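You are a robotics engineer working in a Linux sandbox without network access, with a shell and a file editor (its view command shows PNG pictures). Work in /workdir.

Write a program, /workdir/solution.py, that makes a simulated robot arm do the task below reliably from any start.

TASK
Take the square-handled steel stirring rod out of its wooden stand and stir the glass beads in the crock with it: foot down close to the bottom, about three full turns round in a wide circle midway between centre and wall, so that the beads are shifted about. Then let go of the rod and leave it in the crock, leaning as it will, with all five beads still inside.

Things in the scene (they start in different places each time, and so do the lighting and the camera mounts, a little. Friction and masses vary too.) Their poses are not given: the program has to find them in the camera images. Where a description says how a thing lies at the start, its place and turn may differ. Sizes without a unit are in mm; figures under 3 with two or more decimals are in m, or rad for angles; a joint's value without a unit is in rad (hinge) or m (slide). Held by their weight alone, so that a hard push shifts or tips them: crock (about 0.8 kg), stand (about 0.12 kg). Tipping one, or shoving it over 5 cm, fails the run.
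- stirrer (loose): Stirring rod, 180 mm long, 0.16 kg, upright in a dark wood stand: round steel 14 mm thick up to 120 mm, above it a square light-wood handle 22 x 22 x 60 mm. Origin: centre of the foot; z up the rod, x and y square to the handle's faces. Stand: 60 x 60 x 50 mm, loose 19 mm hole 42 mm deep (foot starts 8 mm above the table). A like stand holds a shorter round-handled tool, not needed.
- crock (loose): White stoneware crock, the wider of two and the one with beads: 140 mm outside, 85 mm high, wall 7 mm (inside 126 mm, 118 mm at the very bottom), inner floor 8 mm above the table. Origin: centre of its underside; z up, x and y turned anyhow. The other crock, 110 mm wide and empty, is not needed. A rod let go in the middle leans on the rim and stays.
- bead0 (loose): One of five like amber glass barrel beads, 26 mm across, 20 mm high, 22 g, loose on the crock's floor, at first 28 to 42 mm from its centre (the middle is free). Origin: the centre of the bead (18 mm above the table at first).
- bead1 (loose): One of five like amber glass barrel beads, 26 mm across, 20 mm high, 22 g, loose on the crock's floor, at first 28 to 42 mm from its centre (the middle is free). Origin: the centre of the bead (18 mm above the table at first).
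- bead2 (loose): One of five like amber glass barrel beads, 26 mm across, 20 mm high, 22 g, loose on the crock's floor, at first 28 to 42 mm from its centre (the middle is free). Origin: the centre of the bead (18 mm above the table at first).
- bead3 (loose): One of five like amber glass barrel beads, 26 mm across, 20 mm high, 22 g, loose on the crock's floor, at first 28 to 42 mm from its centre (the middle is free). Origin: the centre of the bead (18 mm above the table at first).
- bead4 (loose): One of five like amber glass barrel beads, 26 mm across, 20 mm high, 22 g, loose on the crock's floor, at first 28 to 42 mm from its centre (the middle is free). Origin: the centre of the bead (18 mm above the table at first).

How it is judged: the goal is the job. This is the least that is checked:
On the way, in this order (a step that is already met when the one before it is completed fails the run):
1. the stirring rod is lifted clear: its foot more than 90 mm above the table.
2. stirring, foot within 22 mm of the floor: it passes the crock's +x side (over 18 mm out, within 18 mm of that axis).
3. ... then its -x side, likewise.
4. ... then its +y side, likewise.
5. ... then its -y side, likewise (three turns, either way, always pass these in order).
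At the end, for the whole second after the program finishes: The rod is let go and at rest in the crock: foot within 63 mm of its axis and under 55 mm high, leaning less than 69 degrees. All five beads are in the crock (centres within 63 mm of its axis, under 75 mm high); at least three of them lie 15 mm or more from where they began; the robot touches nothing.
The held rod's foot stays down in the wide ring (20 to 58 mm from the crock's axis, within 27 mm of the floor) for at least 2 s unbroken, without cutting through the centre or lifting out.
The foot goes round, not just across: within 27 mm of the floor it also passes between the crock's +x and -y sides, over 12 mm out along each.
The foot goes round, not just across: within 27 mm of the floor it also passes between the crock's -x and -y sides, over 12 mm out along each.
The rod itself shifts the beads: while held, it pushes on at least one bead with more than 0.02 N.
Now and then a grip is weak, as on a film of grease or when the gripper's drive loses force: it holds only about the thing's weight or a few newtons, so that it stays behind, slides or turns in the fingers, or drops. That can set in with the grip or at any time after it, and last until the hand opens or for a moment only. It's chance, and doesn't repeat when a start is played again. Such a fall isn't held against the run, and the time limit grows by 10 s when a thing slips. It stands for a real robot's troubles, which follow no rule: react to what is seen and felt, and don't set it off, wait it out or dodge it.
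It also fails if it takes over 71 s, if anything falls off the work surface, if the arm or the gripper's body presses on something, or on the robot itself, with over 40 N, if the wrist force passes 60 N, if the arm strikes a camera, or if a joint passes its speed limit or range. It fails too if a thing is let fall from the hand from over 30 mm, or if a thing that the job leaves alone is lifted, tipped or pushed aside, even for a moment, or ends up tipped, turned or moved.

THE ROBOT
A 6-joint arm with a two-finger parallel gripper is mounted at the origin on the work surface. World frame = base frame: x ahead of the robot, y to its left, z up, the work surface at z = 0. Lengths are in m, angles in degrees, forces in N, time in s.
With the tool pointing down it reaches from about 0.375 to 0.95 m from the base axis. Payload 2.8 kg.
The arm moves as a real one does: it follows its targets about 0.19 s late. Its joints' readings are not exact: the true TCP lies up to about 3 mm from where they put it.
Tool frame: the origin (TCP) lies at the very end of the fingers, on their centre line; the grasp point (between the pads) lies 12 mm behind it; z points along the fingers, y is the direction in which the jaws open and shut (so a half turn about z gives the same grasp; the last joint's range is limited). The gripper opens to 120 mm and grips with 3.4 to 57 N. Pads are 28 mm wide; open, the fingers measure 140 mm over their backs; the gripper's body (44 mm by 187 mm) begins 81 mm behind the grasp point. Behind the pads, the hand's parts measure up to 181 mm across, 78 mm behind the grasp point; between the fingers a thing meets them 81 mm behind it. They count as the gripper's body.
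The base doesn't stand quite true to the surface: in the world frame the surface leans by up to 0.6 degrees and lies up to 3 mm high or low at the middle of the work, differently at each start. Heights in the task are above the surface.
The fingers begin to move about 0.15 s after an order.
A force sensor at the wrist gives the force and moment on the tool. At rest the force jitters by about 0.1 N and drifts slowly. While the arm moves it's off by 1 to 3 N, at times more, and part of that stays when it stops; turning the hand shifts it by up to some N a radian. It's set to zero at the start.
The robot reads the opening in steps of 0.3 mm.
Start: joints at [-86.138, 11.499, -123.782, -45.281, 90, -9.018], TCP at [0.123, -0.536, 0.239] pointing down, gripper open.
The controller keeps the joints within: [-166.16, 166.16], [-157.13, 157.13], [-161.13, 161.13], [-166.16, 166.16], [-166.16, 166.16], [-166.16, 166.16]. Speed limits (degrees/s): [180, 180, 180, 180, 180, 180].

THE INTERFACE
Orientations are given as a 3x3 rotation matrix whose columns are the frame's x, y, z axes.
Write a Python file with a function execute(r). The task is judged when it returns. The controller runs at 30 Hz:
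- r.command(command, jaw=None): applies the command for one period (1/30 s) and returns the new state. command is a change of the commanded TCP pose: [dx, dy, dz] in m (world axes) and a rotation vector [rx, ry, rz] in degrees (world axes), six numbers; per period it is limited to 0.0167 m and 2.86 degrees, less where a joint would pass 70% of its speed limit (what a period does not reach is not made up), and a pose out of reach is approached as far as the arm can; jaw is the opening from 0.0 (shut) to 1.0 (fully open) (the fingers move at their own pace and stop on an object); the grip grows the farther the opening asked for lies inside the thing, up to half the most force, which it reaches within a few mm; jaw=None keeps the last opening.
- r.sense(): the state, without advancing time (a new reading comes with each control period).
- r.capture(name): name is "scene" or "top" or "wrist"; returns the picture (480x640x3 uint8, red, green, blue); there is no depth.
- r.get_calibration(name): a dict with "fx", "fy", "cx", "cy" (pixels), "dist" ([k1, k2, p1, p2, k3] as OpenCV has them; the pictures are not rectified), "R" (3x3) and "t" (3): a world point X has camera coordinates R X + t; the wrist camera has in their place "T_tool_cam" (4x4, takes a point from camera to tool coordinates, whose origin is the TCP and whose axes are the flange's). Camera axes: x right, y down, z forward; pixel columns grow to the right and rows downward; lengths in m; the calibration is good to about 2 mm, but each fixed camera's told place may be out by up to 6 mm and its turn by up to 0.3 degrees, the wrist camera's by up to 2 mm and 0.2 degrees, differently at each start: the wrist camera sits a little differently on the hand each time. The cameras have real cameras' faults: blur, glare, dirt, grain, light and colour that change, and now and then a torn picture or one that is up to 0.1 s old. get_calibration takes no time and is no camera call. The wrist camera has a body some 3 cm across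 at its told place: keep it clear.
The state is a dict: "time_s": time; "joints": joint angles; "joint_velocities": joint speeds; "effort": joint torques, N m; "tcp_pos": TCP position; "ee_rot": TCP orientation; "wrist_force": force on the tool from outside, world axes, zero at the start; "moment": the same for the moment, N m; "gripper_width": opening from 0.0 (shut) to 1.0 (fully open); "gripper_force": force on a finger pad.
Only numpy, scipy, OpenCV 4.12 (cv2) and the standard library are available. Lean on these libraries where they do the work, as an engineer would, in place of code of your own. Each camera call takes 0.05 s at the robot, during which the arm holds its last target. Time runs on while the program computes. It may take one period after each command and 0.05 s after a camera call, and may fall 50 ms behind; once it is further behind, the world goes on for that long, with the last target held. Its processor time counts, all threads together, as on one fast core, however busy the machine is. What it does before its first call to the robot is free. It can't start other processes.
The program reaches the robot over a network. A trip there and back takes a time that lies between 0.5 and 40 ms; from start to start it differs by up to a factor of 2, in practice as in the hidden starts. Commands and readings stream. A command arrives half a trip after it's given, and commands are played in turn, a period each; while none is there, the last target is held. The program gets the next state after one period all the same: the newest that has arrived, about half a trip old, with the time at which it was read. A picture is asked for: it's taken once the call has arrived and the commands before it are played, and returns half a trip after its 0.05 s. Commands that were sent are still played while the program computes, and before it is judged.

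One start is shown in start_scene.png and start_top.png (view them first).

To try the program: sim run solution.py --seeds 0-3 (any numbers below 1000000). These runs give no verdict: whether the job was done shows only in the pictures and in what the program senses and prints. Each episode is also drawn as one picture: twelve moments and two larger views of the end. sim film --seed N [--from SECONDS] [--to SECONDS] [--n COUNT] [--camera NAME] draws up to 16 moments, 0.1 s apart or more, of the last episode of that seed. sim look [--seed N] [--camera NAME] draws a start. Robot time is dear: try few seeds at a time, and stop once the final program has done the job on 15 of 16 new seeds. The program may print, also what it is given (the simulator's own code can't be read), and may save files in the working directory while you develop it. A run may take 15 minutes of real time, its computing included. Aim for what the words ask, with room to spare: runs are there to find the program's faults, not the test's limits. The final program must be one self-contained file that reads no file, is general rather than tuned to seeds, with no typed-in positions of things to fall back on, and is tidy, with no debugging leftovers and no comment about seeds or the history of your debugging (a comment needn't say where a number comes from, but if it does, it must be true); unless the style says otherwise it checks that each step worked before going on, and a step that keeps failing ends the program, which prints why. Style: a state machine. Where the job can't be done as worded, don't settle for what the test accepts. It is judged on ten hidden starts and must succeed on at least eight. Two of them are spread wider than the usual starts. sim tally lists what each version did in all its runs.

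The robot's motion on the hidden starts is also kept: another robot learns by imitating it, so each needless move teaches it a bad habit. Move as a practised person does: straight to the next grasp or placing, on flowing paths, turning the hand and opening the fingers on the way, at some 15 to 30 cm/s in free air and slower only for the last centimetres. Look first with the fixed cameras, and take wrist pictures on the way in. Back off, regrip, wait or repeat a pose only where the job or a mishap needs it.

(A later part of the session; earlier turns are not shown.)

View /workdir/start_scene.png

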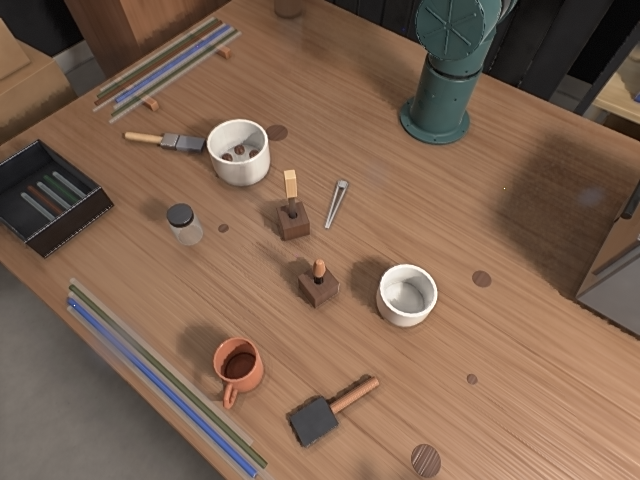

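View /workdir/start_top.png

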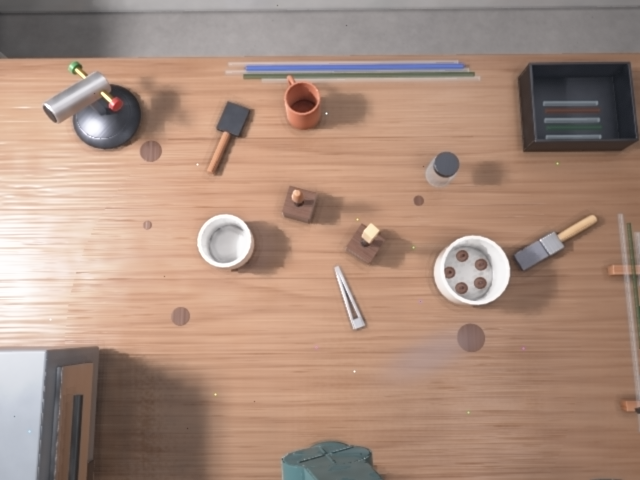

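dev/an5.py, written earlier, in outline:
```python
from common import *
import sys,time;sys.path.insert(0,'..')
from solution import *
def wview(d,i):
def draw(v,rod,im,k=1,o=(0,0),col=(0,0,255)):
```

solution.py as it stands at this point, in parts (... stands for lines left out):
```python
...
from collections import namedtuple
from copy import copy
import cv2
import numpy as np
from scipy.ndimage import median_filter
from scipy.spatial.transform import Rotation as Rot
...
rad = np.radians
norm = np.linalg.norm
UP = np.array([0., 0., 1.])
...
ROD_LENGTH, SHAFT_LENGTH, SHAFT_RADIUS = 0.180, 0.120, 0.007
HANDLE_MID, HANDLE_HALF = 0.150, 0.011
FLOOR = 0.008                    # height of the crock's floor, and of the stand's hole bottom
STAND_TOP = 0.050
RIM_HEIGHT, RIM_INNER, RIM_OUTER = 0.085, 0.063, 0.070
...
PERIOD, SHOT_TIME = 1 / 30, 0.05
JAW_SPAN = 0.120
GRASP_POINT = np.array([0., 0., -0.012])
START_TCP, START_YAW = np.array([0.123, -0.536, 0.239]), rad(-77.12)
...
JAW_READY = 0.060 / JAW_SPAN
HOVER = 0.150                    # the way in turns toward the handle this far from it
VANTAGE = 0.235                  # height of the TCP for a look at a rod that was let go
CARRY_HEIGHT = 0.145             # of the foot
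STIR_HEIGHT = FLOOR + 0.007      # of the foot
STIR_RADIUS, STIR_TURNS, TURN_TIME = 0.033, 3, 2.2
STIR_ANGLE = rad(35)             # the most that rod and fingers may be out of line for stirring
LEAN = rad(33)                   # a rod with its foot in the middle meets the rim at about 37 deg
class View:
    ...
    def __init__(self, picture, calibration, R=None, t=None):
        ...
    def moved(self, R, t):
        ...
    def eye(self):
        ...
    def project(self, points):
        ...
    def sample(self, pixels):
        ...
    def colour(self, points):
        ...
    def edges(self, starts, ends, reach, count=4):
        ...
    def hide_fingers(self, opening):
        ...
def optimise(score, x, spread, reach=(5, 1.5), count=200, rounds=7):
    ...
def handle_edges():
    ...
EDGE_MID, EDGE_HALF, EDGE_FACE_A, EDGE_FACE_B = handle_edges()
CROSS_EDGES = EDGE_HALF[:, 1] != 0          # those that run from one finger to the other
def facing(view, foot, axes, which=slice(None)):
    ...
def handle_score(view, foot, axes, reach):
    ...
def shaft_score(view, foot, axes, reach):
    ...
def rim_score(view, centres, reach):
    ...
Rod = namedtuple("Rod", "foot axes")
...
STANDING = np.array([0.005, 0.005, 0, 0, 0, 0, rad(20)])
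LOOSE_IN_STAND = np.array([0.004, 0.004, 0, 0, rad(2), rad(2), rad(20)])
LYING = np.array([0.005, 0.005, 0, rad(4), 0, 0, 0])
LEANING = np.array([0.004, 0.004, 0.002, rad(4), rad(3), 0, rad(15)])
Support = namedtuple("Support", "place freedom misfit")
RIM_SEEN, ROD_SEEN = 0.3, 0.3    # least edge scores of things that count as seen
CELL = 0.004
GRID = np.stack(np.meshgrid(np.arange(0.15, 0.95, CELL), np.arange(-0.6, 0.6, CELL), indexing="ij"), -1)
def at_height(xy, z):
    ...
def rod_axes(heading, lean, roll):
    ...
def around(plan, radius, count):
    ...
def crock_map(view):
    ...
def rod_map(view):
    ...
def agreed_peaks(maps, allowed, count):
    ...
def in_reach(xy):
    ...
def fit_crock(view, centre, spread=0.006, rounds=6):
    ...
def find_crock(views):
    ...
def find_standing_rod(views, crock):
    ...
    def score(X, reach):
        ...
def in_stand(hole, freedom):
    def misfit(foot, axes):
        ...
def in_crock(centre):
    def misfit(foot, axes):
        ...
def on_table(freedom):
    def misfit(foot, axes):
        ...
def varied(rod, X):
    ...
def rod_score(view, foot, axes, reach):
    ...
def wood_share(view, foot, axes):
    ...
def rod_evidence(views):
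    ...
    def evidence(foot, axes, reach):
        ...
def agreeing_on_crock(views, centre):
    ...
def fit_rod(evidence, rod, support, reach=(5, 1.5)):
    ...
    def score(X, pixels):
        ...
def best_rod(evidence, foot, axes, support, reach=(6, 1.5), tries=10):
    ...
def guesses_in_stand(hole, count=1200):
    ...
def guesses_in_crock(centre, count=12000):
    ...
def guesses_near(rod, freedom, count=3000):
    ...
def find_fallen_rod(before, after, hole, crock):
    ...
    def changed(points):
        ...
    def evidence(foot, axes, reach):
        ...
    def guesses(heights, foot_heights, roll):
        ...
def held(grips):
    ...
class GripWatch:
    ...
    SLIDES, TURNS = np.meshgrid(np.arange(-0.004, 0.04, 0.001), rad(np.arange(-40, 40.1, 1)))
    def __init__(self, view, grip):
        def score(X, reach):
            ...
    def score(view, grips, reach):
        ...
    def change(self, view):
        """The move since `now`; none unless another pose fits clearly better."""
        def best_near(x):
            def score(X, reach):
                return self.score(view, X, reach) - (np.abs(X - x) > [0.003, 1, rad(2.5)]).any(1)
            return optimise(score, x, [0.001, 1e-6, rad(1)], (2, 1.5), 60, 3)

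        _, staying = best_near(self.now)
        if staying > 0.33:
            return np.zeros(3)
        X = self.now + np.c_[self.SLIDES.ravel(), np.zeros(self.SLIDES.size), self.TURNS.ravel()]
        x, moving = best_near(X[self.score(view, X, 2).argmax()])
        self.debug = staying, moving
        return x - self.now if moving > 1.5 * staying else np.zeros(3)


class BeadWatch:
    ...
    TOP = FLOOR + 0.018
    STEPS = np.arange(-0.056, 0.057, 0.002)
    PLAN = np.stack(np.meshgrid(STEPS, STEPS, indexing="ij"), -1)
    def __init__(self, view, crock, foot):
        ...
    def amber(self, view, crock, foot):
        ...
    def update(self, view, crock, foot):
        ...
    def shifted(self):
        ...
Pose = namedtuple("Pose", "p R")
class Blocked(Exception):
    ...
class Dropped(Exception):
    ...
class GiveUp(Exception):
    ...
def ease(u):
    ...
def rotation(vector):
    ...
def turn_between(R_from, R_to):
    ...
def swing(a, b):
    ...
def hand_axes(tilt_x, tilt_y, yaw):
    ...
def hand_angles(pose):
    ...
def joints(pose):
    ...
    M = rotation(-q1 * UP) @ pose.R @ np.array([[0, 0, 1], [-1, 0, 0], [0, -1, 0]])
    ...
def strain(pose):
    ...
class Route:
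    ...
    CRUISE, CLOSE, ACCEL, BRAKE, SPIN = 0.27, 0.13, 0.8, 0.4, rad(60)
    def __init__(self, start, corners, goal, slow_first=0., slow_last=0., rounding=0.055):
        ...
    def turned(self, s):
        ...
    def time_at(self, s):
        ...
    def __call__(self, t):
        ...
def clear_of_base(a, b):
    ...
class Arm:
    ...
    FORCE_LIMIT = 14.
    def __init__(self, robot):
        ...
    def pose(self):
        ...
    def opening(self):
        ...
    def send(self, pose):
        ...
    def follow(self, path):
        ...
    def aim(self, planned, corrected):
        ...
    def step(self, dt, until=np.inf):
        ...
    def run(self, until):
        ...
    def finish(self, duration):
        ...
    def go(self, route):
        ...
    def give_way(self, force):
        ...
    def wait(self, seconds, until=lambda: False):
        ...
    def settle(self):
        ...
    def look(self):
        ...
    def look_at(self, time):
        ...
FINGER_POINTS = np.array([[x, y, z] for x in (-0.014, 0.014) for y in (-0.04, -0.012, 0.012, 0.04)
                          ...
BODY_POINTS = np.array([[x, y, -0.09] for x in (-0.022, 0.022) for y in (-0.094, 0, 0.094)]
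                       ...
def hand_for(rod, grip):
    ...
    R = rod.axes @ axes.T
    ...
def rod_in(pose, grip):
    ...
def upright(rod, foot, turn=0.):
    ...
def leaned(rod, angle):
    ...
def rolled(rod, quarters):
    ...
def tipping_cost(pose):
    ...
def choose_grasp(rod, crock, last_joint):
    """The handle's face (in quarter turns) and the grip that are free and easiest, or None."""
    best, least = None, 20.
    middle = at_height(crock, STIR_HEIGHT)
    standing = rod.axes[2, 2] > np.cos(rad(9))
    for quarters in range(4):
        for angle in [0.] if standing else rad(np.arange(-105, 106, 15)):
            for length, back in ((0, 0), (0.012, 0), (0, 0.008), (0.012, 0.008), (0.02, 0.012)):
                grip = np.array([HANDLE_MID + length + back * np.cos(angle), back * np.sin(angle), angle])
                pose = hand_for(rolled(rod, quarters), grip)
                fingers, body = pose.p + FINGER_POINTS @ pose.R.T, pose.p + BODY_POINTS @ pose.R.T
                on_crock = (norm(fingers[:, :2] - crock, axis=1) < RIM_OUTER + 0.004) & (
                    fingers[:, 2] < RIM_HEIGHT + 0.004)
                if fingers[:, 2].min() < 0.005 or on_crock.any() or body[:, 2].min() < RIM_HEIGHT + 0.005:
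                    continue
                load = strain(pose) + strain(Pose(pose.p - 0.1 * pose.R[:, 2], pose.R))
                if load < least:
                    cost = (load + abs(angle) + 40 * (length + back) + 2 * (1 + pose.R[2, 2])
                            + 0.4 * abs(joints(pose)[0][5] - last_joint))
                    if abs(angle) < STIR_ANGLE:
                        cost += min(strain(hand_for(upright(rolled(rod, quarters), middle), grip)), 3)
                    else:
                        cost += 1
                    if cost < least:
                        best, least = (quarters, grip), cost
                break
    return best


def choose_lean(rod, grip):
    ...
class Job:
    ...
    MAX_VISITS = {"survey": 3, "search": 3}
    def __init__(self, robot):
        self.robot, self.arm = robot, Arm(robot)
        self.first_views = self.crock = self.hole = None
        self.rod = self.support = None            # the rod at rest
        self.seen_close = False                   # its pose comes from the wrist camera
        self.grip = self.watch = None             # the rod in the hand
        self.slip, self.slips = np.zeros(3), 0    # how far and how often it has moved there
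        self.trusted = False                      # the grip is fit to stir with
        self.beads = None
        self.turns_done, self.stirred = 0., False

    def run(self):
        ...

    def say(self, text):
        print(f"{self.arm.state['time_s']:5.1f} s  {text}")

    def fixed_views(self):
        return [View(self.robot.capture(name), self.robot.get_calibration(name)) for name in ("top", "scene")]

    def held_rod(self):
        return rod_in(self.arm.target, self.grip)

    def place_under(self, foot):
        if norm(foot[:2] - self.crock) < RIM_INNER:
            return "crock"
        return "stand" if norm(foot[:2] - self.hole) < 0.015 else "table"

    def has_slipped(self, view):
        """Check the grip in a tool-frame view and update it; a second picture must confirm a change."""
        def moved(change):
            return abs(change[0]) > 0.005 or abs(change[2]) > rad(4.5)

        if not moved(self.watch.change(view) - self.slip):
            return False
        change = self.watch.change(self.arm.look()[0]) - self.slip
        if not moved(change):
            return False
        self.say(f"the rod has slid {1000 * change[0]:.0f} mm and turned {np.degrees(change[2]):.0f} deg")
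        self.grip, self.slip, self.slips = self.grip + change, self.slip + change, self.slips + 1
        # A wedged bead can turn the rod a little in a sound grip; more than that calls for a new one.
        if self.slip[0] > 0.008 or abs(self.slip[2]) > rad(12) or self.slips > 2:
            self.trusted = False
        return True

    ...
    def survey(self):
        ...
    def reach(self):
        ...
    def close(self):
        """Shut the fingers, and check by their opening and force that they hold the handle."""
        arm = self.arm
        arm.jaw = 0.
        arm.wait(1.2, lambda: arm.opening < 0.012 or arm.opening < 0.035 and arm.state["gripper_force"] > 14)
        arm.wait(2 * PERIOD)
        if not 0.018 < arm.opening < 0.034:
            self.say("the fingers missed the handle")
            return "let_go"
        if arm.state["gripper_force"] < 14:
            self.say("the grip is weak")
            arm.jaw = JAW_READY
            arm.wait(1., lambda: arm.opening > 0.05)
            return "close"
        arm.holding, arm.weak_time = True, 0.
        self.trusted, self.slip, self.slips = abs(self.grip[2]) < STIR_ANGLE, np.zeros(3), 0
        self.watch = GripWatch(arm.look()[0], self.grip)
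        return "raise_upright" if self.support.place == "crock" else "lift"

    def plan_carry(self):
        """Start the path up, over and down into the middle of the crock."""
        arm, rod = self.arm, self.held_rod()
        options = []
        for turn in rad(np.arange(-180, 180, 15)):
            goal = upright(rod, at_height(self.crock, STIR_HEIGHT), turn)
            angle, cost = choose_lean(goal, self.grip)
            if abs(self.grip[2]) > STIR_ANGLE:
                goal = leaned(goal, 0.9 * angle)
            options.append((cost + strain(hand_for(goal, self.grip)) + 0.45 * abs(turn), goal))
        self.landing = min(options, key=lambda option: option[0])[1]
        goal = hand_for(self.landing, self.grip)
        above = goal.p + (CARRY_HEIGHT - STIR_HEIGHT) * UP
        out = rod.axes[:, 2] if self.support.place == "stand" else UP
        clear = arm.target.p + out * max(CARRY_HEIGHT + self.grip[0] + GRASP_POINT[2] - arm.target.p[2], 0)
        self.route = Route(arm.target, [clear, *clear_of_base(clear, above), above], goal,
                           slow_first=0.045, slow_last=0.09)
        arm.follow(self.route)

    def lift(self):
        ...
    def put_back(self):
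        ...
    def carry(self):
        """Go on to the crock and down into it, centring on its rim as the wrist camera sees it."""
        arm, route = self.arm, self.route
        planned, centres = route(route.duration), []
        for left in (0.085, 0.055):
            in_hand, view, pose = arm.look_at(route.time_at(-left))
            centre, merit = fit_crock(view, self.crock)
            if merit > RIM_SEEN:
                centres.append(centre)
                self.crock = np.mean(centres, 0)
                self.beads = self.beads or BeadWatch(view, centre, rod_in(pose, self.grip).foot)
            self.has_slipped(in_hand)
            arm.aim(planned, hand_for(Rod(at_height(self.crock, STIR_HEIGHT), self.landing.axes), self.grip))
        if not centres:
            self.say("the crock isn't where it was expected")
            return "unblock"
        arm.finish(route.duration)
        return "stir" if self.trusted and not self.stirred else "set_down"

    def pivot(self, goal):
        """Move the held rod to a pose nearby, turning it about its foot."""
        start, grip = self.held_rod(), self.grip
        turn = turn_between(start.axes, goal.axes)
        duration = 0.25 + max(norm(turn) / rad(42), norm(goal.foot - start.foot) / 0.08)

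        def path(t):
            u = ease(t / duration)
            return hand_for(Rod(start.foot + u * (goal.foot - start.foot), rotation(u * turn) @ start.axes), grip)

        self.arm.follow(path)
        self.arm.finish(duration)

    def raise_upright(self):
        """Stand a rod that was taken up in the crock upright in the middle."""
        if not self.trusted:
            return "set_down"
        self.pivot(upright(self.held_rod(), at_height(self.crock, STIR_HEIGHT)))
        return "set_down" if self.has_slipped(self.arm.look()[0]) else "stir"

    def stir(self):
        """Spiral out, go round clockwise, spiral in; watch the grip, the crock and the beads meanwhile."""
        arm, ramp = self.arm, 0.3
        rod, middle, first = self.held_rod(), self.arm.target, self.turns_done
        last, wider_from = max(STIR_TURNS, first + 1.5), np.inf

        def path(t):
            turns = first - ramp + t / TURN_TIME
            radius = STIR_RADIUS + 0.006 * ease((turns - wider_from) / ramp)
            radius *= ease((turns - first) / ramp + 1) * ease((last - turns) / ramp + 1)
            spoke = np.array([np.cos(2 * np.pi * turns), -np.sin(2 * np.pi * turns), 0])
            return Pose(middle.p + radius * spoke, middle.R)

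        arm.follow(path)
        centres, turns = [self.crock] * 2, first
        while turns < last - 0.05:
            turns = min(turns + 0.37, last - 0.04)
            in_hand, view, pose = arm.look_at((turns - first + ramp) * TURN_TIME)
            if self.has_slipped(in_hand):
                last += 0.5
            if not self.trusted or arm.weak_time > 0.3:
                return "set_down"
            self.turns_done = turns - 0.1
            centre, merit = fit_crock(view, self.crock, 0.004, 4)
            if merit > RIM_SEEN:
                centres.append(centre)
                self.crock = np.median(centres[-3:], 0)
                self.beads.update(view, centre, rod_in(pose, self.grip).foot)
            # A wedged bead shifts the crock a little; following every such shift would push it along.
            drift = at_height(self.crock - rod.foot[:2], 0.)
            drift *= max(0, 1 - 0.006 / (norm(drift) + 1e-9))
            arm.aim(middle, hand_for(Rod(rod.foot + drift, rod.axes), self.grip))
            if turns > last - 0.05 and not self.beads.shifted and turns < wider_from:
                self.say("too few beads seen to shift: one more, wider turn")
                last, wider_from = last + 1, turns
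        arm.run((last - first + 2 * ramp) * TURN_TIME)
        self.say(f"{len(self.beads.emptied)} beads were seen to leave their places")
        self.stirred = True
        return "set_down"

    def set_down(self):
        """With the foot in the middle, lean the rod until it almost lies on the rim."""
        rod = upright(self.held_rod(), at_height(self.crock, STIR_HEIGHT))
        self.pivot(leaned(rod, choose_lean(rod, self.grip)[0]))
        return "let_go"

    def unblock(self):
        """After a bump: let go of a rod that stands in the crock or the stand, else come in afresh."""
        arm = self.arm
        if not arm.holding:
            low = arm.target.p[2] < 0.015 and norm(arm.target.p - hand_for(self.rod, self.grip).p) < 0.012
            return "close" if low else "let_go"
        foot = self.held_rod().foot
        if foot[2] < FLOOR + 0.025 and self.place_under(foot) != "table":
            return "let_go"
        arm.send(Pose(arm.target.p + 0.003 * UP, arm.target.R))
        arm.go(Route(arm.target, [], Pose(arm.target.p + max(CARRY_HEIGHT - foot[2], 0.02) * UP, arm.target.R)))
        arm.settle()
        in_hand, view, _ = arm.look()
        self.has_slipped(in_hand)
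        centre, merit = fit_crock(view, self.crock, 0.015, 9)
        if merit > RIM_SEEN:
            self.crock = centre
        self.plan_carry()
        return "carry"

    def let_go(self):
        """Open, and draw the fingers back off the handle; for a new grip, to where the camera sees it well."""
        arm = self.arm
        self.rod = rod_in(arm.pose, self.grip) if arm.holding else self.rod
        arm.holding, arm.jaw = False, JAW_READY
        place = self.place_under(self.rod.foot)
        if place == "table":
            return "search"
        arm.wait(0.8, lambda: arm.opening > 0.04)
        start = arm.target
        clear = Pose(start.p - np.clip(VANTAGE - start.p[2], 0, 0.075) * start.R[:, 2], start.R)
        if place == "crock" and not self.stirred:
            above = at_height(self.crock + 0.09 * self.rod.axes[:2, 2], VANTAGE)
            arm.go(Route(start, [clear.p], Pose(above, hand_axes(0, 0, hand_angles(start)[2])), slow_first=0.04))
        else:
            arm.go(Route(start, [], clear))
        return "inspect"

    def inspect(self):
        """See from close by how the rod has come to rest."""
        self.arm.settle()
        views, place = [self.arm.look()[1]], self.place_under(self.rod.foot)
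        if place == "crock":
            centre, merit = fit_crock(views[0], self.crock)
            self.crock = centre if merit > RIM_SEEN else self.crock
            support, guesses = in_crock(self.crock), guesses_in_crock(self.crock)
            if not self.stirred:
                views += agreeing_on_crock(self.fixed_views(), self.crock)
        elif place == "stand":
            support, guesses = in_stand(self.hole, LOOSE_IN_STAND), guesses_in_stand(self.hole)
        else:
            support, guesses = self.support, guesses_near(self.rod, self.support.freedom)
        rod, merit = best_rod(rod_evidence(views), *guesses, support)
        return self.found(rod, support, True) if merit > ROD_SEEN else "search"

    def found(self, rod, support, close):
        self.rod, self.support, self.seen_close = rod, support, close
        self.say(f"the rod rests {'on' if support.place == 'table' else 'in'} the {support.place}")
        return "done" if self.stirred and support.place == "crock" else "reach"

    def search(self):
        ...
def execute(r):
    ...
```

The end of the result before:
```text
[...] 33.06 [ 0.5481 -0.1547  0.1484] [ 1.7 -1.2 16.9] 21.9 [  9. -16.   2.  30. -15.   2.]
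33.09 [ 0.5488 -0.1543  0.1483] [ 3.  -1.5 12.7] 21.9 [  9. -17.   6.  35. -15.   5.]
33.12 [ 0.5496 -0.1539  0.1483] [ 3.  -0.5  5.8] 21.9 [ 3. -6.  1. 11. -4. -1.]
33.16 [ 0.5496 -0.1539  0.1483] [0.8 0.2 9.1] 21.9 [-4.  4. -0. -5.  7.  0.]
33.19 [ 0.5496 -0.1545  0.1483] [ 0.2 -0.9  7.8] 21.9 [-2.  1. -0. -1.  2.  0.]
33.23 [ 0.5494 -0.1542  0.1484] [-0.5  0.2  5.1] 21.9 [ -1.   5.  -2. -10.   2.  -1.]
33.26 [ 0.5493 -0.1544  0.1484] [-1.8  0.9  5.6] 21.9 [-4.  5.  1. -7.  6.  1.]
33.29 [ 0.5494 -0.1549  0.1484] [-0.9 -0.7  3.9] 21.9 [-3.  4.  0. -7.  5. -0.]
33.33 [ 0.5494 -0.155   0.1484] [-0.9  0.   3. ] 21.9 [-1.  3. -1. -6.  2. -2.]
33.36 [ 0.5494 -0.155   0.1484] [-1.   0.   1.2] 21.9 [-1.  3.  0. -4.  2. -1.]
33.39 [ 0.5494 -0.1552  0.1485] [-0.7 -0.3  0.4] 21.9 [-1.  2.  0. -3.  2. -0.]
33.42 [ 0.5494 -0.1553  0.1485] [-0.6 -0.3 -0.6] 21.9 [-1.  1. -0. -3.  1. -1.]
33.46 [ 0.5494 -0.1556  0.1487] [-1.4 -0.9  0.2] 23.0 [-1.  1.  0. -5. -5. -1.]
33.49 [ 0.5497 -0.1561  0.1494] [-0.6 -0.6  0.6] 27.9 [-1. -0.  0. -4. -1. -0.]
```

```bash
cd /workdir/dev; cat > an10.py <<'E'
from an5 import *
import glob
DL=[[0,0,0],[0,0,6],[0,0,-6],[0,0,9],[0,0,-9],[0,0,15],[7,0,0],[15,0,8],[30,0,0]]
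def ev(W,v,now,win):
    def near(x):
        return optimise(lambda X,r:W.score(v,X,r)-(np.abs(X-x)>win).any(1),x,[.001,1e-6,rad(1)],(2,1.5),60,3)
    st=near(now)[1];X=now+np.c_[W.SLIDES.ravel(),np.zeros(W.SLIDES.size),W.TURNS.ravel()]
    x,m=near(X[W.score(v,X,2).argmax()]);return st,m,*(x-now)
for win in ([.002,1,rad(2)],[.0015,1,rad(1.5)]):
  R=[]
  for f in sorted(glob.glob('../data/r*.pkl')):
    d=pickle.load(open(f,'rb'));W=None
    for i,p in enumerate(d['pics']):
        if p[0]!='wrist' : continue
        if p[2]['gripper_width']>.25:
            if W: break
            continue
        v=wview(d,i)[0]
        if W is None: W=GripWatch(v,np.array([.15,0,0]));continue
        R.append([ev(W,v,W.now-np.array(dl)*[.001,1,1/57.3],win) for dl in DL])
  R=np.array(R);ratio=R[...,1]/R[...,0];big=(abs(R[...,2])>.005)|(abs(R[...,4])>rad(4.5))
  print(win,'neg ratio',np.sort(ratio[:,0]*big[:,0])[-6:],'stay pct',np.percentile(R[:,0,0],[0,10,50]),'pos stay',np.percentile(R[:,1:,0],[50,90,99]))
  for th in (1.2,1.3,1.5):
    for ex in (.4,.5): print(th,ex,((ratio>th)&big&(R[...,0]<ex)).mean(0).round(2))
E
OMP_NUM_THREADS=1 python3 an10.py
```

```text
[0.002, 1, np.float64(0.03490658503988659)] neg ratio [0.     0.     0.9356 0.9843 1.0221 1.0419] stay pct [0.3267 0.4331 0.5476] pos stay [0.218  0.3582 0.4682]
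1.2 0.4 [0.   0.7  0.97 0.97 1.   1.   0.97 1.   0.96]
1.2 0.5 [0.   0.86 0.97 0.98 1.   1.   0.99 1.   0.98]
1.3 0.4 [0.   0.63 0.97 0.95 1.   1.   0.97 1.   0.95]
1.3 0.5 [0.   0.75 0.97 0.97 1.   1.   0.99 1.   0.97]
1.5 0.4 [0.   0.53 0.94 0.91 1.   1.   0.97 1.   0.85]
1.5 0.5 [0.   0.56 0.95 0.92 1.   1.   0.98 1.   0.85]
[0.0015, 1, np.float64(0.026179938779914945)] neg ratio [0.     0.     0.9356 0.985  1.0221 1.0397] stay pct [0.3267 0.4331 0.5455] pos stay [0.2012 0.3306 0.4401]
1.2 0.4 [0.   0.79 0.97 0.99 1.   1.   0.99 1.   0.97]
1.2 0.5 [0.   0.88 0.97 0.99 1.   1.   0.99 1.   0.99]
1.3 0.4 [0.   0.75 0.97 0.99 1.   1.   0.99 1.   0.96]
1.3 0.5 [0.   0.82 0.97 0.99 1.   1.   0.99 1.   0.97]
1.5 0.4 [0.   0.64 0.95 0.98 1.   1.   0.99 1.   0.89]
1.5 0.5 [0.   0.66 0.95 0.98 1.   1.   0.99 1.   0.89]
```

```bash
cd /workdir; python3 - <<'E'
s=open('solution.py').read()
def rep(a,b):
    global s
    assert s.count(a)==1,(s.count(a),a)
    s=s.replace(a,b)
def between(a,b,new):
    global s
    i=s.index(a);j=s.index(b,i);s=s[:i]+new+s[j:]
rep("> [0.003, 1, rad(2.5)]","> [0.0015, 1, rad(1.5)]")
rep("staying > 0.33","staying > 0.5")
rep("        self.debug = staying, moving\n","")
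rep("moving > 1.5 * staying","moving > 1.25 * staying")
rep("self.watch.change(view) - self.slip)","self.watch.change(view))")
rep("self.arm.look()[0]) - self.slip\n","self.arm.look()[0])\n")
rep("        self.grip, self.slip, self.slips = self.grip + change,","        self.watch.now += change\n        self.grip, self.slip, self.slips = self.grip + change,")
rep("cost = (load + abs(angle) + 40 * (length + back) + 2 * (1 + pose.R[2, 2])","cost = (load + 2 * abs(angle) + 40 * (length + back) + 1.5 * (1 + pose.R[2, 2])")
between("    def pivot(self, goal):","    def stir(self):",'''    def pivot(self, goal, hop=0.):
        """Move the held rod to a pose nearby, turning it about its foot; `hop` first frees the foot."""
        start, grip = self.held_rod(), self.grip
        turn = turn_between(start.axes, goal.axes)
        lead = 0.2 if hop else 0.
        duration = 0.25 + max(norm(turn) / rad(42), norm(goal.foot - start.foot) / 0.08)

        def path(t):
            u = ease((t - lead) / duration)
            foot = start.foot + u * (goal.foot - start.foot) + hop * ease(t / 0.3) * (1 - u ** 3) * UP
            return hand_for(Rod(foot, rotation(u * turn) @ start.axes), grip)

        self.arm.follow(path)
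        self.arm.finish(lead + duration)

    def raise_upright(self):
        """Stand a rod whose foot is on the crock's floor upright in the middle."""
        if self.stirred or not self.trusted:
            return "set_down"
        self.pivot(upright(self.held_rod(), self.middle()), hop=0.005)
        return "raise_upright" if self.has_slipped(self.arm.look()[0]) else "stir"

''')
rep('''        rod = upright(self.held_rod(), at_height(self.crock, STIR_HEIGHT))
        self.pivot(leaned(rod, choose_lean(rod, self.grip)[0]))
''','''        rod = upright(self.held_rod(), self.middle())
        self.pivot(leaned(rod, choose_lean(rod, self.grip)[0]))
''')
s=s.replace("at_height(self.crock, STIR_HEIGHT)","self.middle()")
rep('''    def held_rod(self):''','''    def middle(self):
        """Where the foot belongs in the middle of the crock."""
        return at_height(self.crock, self.foot_height)

    def held_rod(self):''')
rep('''        self.beads = None
''','''        self.foot_height = STIR_HEIGHT
        self.beads = None
''')
rep('''        if foot[2] < FLOOR + 0.025 and self.place_under(foot) != "table":
            return "let_go"
        arm.send(Pose(arm.target.p + 0.003 * UP, arm.target.R))
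''','''        place = self.place_under(foot)
        if place == "stand" and foot[2] < FLOOR + 0.02:
            return "let_go"
        if place == "crock" and foot[2] < FLOOR + 0.018:
            self.has_slipped(arm.look()[0])
            self.foot_height = min(self.foot_height + 0.003, STIR_HEIGHT + 0.009)
            return "raise_upright"
''')
rep('''"""After a bump: let go of a rod that stands in the crock or the stand, else come in afresh."""''','''"""After a bump: keep the foot a little higher if it met the crock's floor, else come in afresh."""''')
rep("arm.holding, arm.weak_time = True, 0.","arm.holding, arm.weak_time, self.foot_height = True, 0., STIR_HEIGHT")
between("    def let_go(self):","    def found(self",'''    def let_go(self):
        """Open, draw the fingers off the handle, and bring the hand upright above it."""
        arm = self.arm
        self.rod = rod_in(arm.pose, self.grip) if arm.holding else self.rod
        arm.holding, arm.jaw = False, JAW_READY
        place = self.place_under(self.rod.foot)
        if place == "table":
            return "search"
        arm.wait(0.8, lambda: arm.opening > 0.04)
        start = arm.target
        spot = self.crock + 0.12 * self.rod.axes[:2, 2] if place == "crock" else start.p[:2]
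        above = Pose(at_height(spot, max(VANTAGE, start.p[2])), hand_axes(0, 0, hand_angles(start)[2]))
        clear = start.p - np.clip(VANTAGE - start.p[2], 0, 0.04) * start.R[:, 2]
        arm.go(Route(start, [clear], above))
        return "inspect"

    def inspect(self):
        """See from close by how the rod has come to rest."""
        self.arm.settle()
        views, place = [self.arm.look()[1]], self.place_under(self.rod.foot)
        if place == "crock":
            centre, merit = fit_crock(views[0], self.crock)
            self.crock = centre if merit > RIM_SEEN else self.crock
            support, guesses = in_crock(self.crock), guesses_in_crock(self.crock)
        elif place == "stand":
            support, guesses = in_stand(self.hole, LOOSE_IN_STAND), guesses_in_stand(self.hole)
        else:
            support, guesses = self.support, guesses_near(self.rod, self.support.freedom)
        rod, merit = best_rod(rod_evidence(views), *guesses, support)
        if place == "crock" and merit < (1 if self.stirred else 1.5) * ROD_SEEN:
            views += agreeing_on_crock(self.fixed_views(), self.crock)
            rod, merit = best_rod(rod_evidence(views), *guesses, support)
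        return self.found(rod, support, True) if merit > ROD_SEEN else "search"

''')
open('solution.py','w').write(s)
E
cat > dev/fault.py <<'E'

FAULT=__FAULT__
class _Faulty:
    """Test rig: imitates a weak grip or a drop some time after the first grip."""
    def __init__(s,r): s.r=r; s.t0=None; s.over=False
    def _fake(s,st,on):
        if on: st=dict(st); st['gripper_force']=28.; st['gripper_width']=min(st['gripper_width'],22/120)
        return st
    def command(s,c,jaw=None):
        kind,start,dur,gap=FAULT; st=s.r.sense(); t=st['time_s']
        if s.t0 is None and st['gripper_force']>10: s.t0=t
        if s.t0 is not None and jaw>0: s.over=True
        s.on=s.t0 is not None and not s.over and start<t-s.t0<start+dur
        if s.on: jaw=gap/120
        st=s.r.command(c,jaw)
        return s._fake(st,s.t0 is not None and not s.over and start<t-s.t0<start+dur+.25 and kind=='grease')
    def sense(s): return s.r.sense()
    def capture(s,n): return s.r.capture(n)
    def get_calibration(s,n): return s.r.get_calibration(n)
_exec0=execute
def execute(r): _exec0(_Faulty(r))
E
cat > dev/ft.sh <<'E'
#!/bin/bash
# ft.sh name fault seeds
cd /workdir; (cat solution.py; sed "s/__FAULT__/$2/" dev/fault.py; cat dev/rec.py) > dev/f_$1.py; sim run dev/f_$1.py --seeds $3 | grep -v '^ *printed' | tr -s ' ' | paste -sd'|' | sed 's/|seed/\nseed/g; s/peaks (forces[^)]*)//g'
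E
chmod +x dev/ft.sh
dev/ft.sh a "('grease',0.0,1.0,26)" 10; dev/ft.sh b "('grease',1.6,0.4,28)" 11-12; dev/ft.sh c "('grease',5,0.5,28)" 13;  dev/ft.sh d "('grease',2,99,21.7)" 14
```

```text
seed 10: ran (28.48 s, 0.48 s of it while the program computed)| : {'wrist_N': 3.87, 'joint_speed': 0.29}| 0.0 s survey| 0.0 s reach| 4.0 s close| 4.4 s lift| 4.9 s the rod has slid 19 mm and turned -28 deg| 4.9 s put_back| 5.4 s let_go| 5.4 s search| 8.9 s the rod rests in the stand| 8.9 s reach| 12.8 s close| 13.3 s lift| 13.7 s carry| 16.4 s stir| 24.3 s 4 beads were seen to leave their places| 24.3 s set_down| 25.4 s let_go| 26.7 s inspect| 26.9 s the rod rests in the crock| 26.9 s done: the beads are stirred and the rod rests in the crock| /workdir/data/r221451030.pkl
seed 10 drawn, picture: /workdir/pics/film_30_10.png|1 run
seed 11: ran (39.3 s, 3.62 s of it while the program computed)| : {'wrist_N': 4.69, 'joint_speed': 0.3}| 0.0 s survey| 0.0 s reach| 4.2 s close| 4.6 s lift| 5.1 s carry| 6.8 s the rod has left the fingers| 6.8 s let_go| 7.4 s inspect| 7.6 s the rod rests in the crock| 7.6 s reach| 9.6 s close| 10.1 s the fingers missed the handle| 10.1 s let_go| 11.3 s inspect| 11.6 s search| 16.9 s the rod rests on the table| 16.9 s reach| 24.2 s close| 24.7 s lift| 25.1 s carry| 27.1 s stir| 35.1 s 5 beads were seen to leave their places| 35.1 s set_down| 36.1 s let_go| 37.5 s inspect| 37.8 s the rod rests in the crock| 37.8 s done: the beads are stirred and the rod rests in the crock| /workdir/data/r221521899.pkl
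seed 12: ran (30.37 s, 1.97 s of it while the program computed)| : {'wrist_N': 4.87, 'joint_speed': 0.63}| 0.0 s survey| 0.0 s reach| 4.5 s close| 5.0 s lift| 5.4 s carry| 7.1 s the rod has left the fingers| 7.1 s let_go| 7.1 s search| 9.8 s the rod rests on the table| 9.8 s reach| 15.4 s close| 15.9 s lift| 16.3 s carry| 18.4 s the crock isn't where it was expected| 18.4 s unblock| 19.4 s carry| 20.3 s the crock isn't where it was expected| 20.3 s unblock| 21.3 s carry| 22.2 s the crock isn't where it was expected| 22.2 s unblock| 23.2 s carry| 24.1 s the crock isn't where it was expected| 24.1 s unblock| 25.2 s carry| 26.0 s the crock isn't where it was expected| 26.0 s unblock| 27.1 s carry| 27.9 s the crock isn't where it was expected| 27.9 s unblock| 29.0 s stopped: step 'carry' keeps failing| /workdir/data/r221505161.pkl
seed 11 drawn, picture: /workdir/pics/film_32_11.png
seed 12 drawn, picture: /workdir/pics/film_32_12.png|2 run
seed 13: ran (46.04 s, 5.74 s of it while the program computed)| : {'wrist_N': 10.2, 'joint_speed': 0.51}| 0.0 s survey| 0.0 s reach| 4.5 s close| 5.0 s lift| 5.4 s carry| 8.5 s stir| 10.6 s the rod has left the fingers| 10.6 s let_go| 11.8 s inspect| 12.1 s search| 15.6 s the rod rests in the crock| 15.6 s reach| 19.7 s close| 20.2 s raise_upright| 20.2 s set_down| 20.9 s let_go| 22.1 s inspect| 22.3 s the rod rests in the crock| 22.3 s reach| 23.7 s close| 24.2 s raise_upright| 24.2 s set_down| 25.1 s let_go| 26.3 s inspect| 26.6 s the rod rests in the crock| 26.6 s reach| 27.9 s close| 28.4 s raise_upright| 28.4 s set_down| 28.9 s let_go| 30.1 s inspect| 30.3 s the rod rests in the crock| 30.3 s reach| 32.4 s close| 32.9 s raise_upright| 32.9 s set_down| 33.8 s let_go| 35.0 s inspect| 35.2 s the rod rests in the crock| 35.2 s reach| 37.4 s close| 37.8 s raise_upright| 37.8 s set_down| 38.5 s let_go| 39.6 s inspect| 39.9 s the rod rests in the crock| 39.9 s reach| 42.0 s close| 42.4 s raise_upright| 42.4 s set_down| 43.1 s let_go| 44.2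 s inspect| 44.5 s the rod rests in the crock| 44.5 s stopped: step 'reach' keeps failing| /workdir/data/r221625699.pkl
seed 13 drawn, picture: /workdir/pics/film_33_13.png|1 run
seed 14: ran (19.79 s, 0.4 s of it while the program computed)| : {'wrist_N': 3.27, 'joint_speed': 0.52}| 0.0 s survey| 0.0 s reach| 4.5 s close| 4.9 s lift| 5.3 s carry| 6.8 s the rod has slid 8 mm and turned -3 deg| 7.5 s stir| 15.5 s 3 beads were seen to leave their places| 15.5 s set_down| 16.6 s let_go| 17.9 s inspect| 18.2 s the rod rests in the crock| 18.2 s done: the beads are stirred and the rod rests in the crock| /workdir/data/r221670408.pkl
seed 14 drawn, picture: /workdir/pics/film_34_14.png|1 run
```

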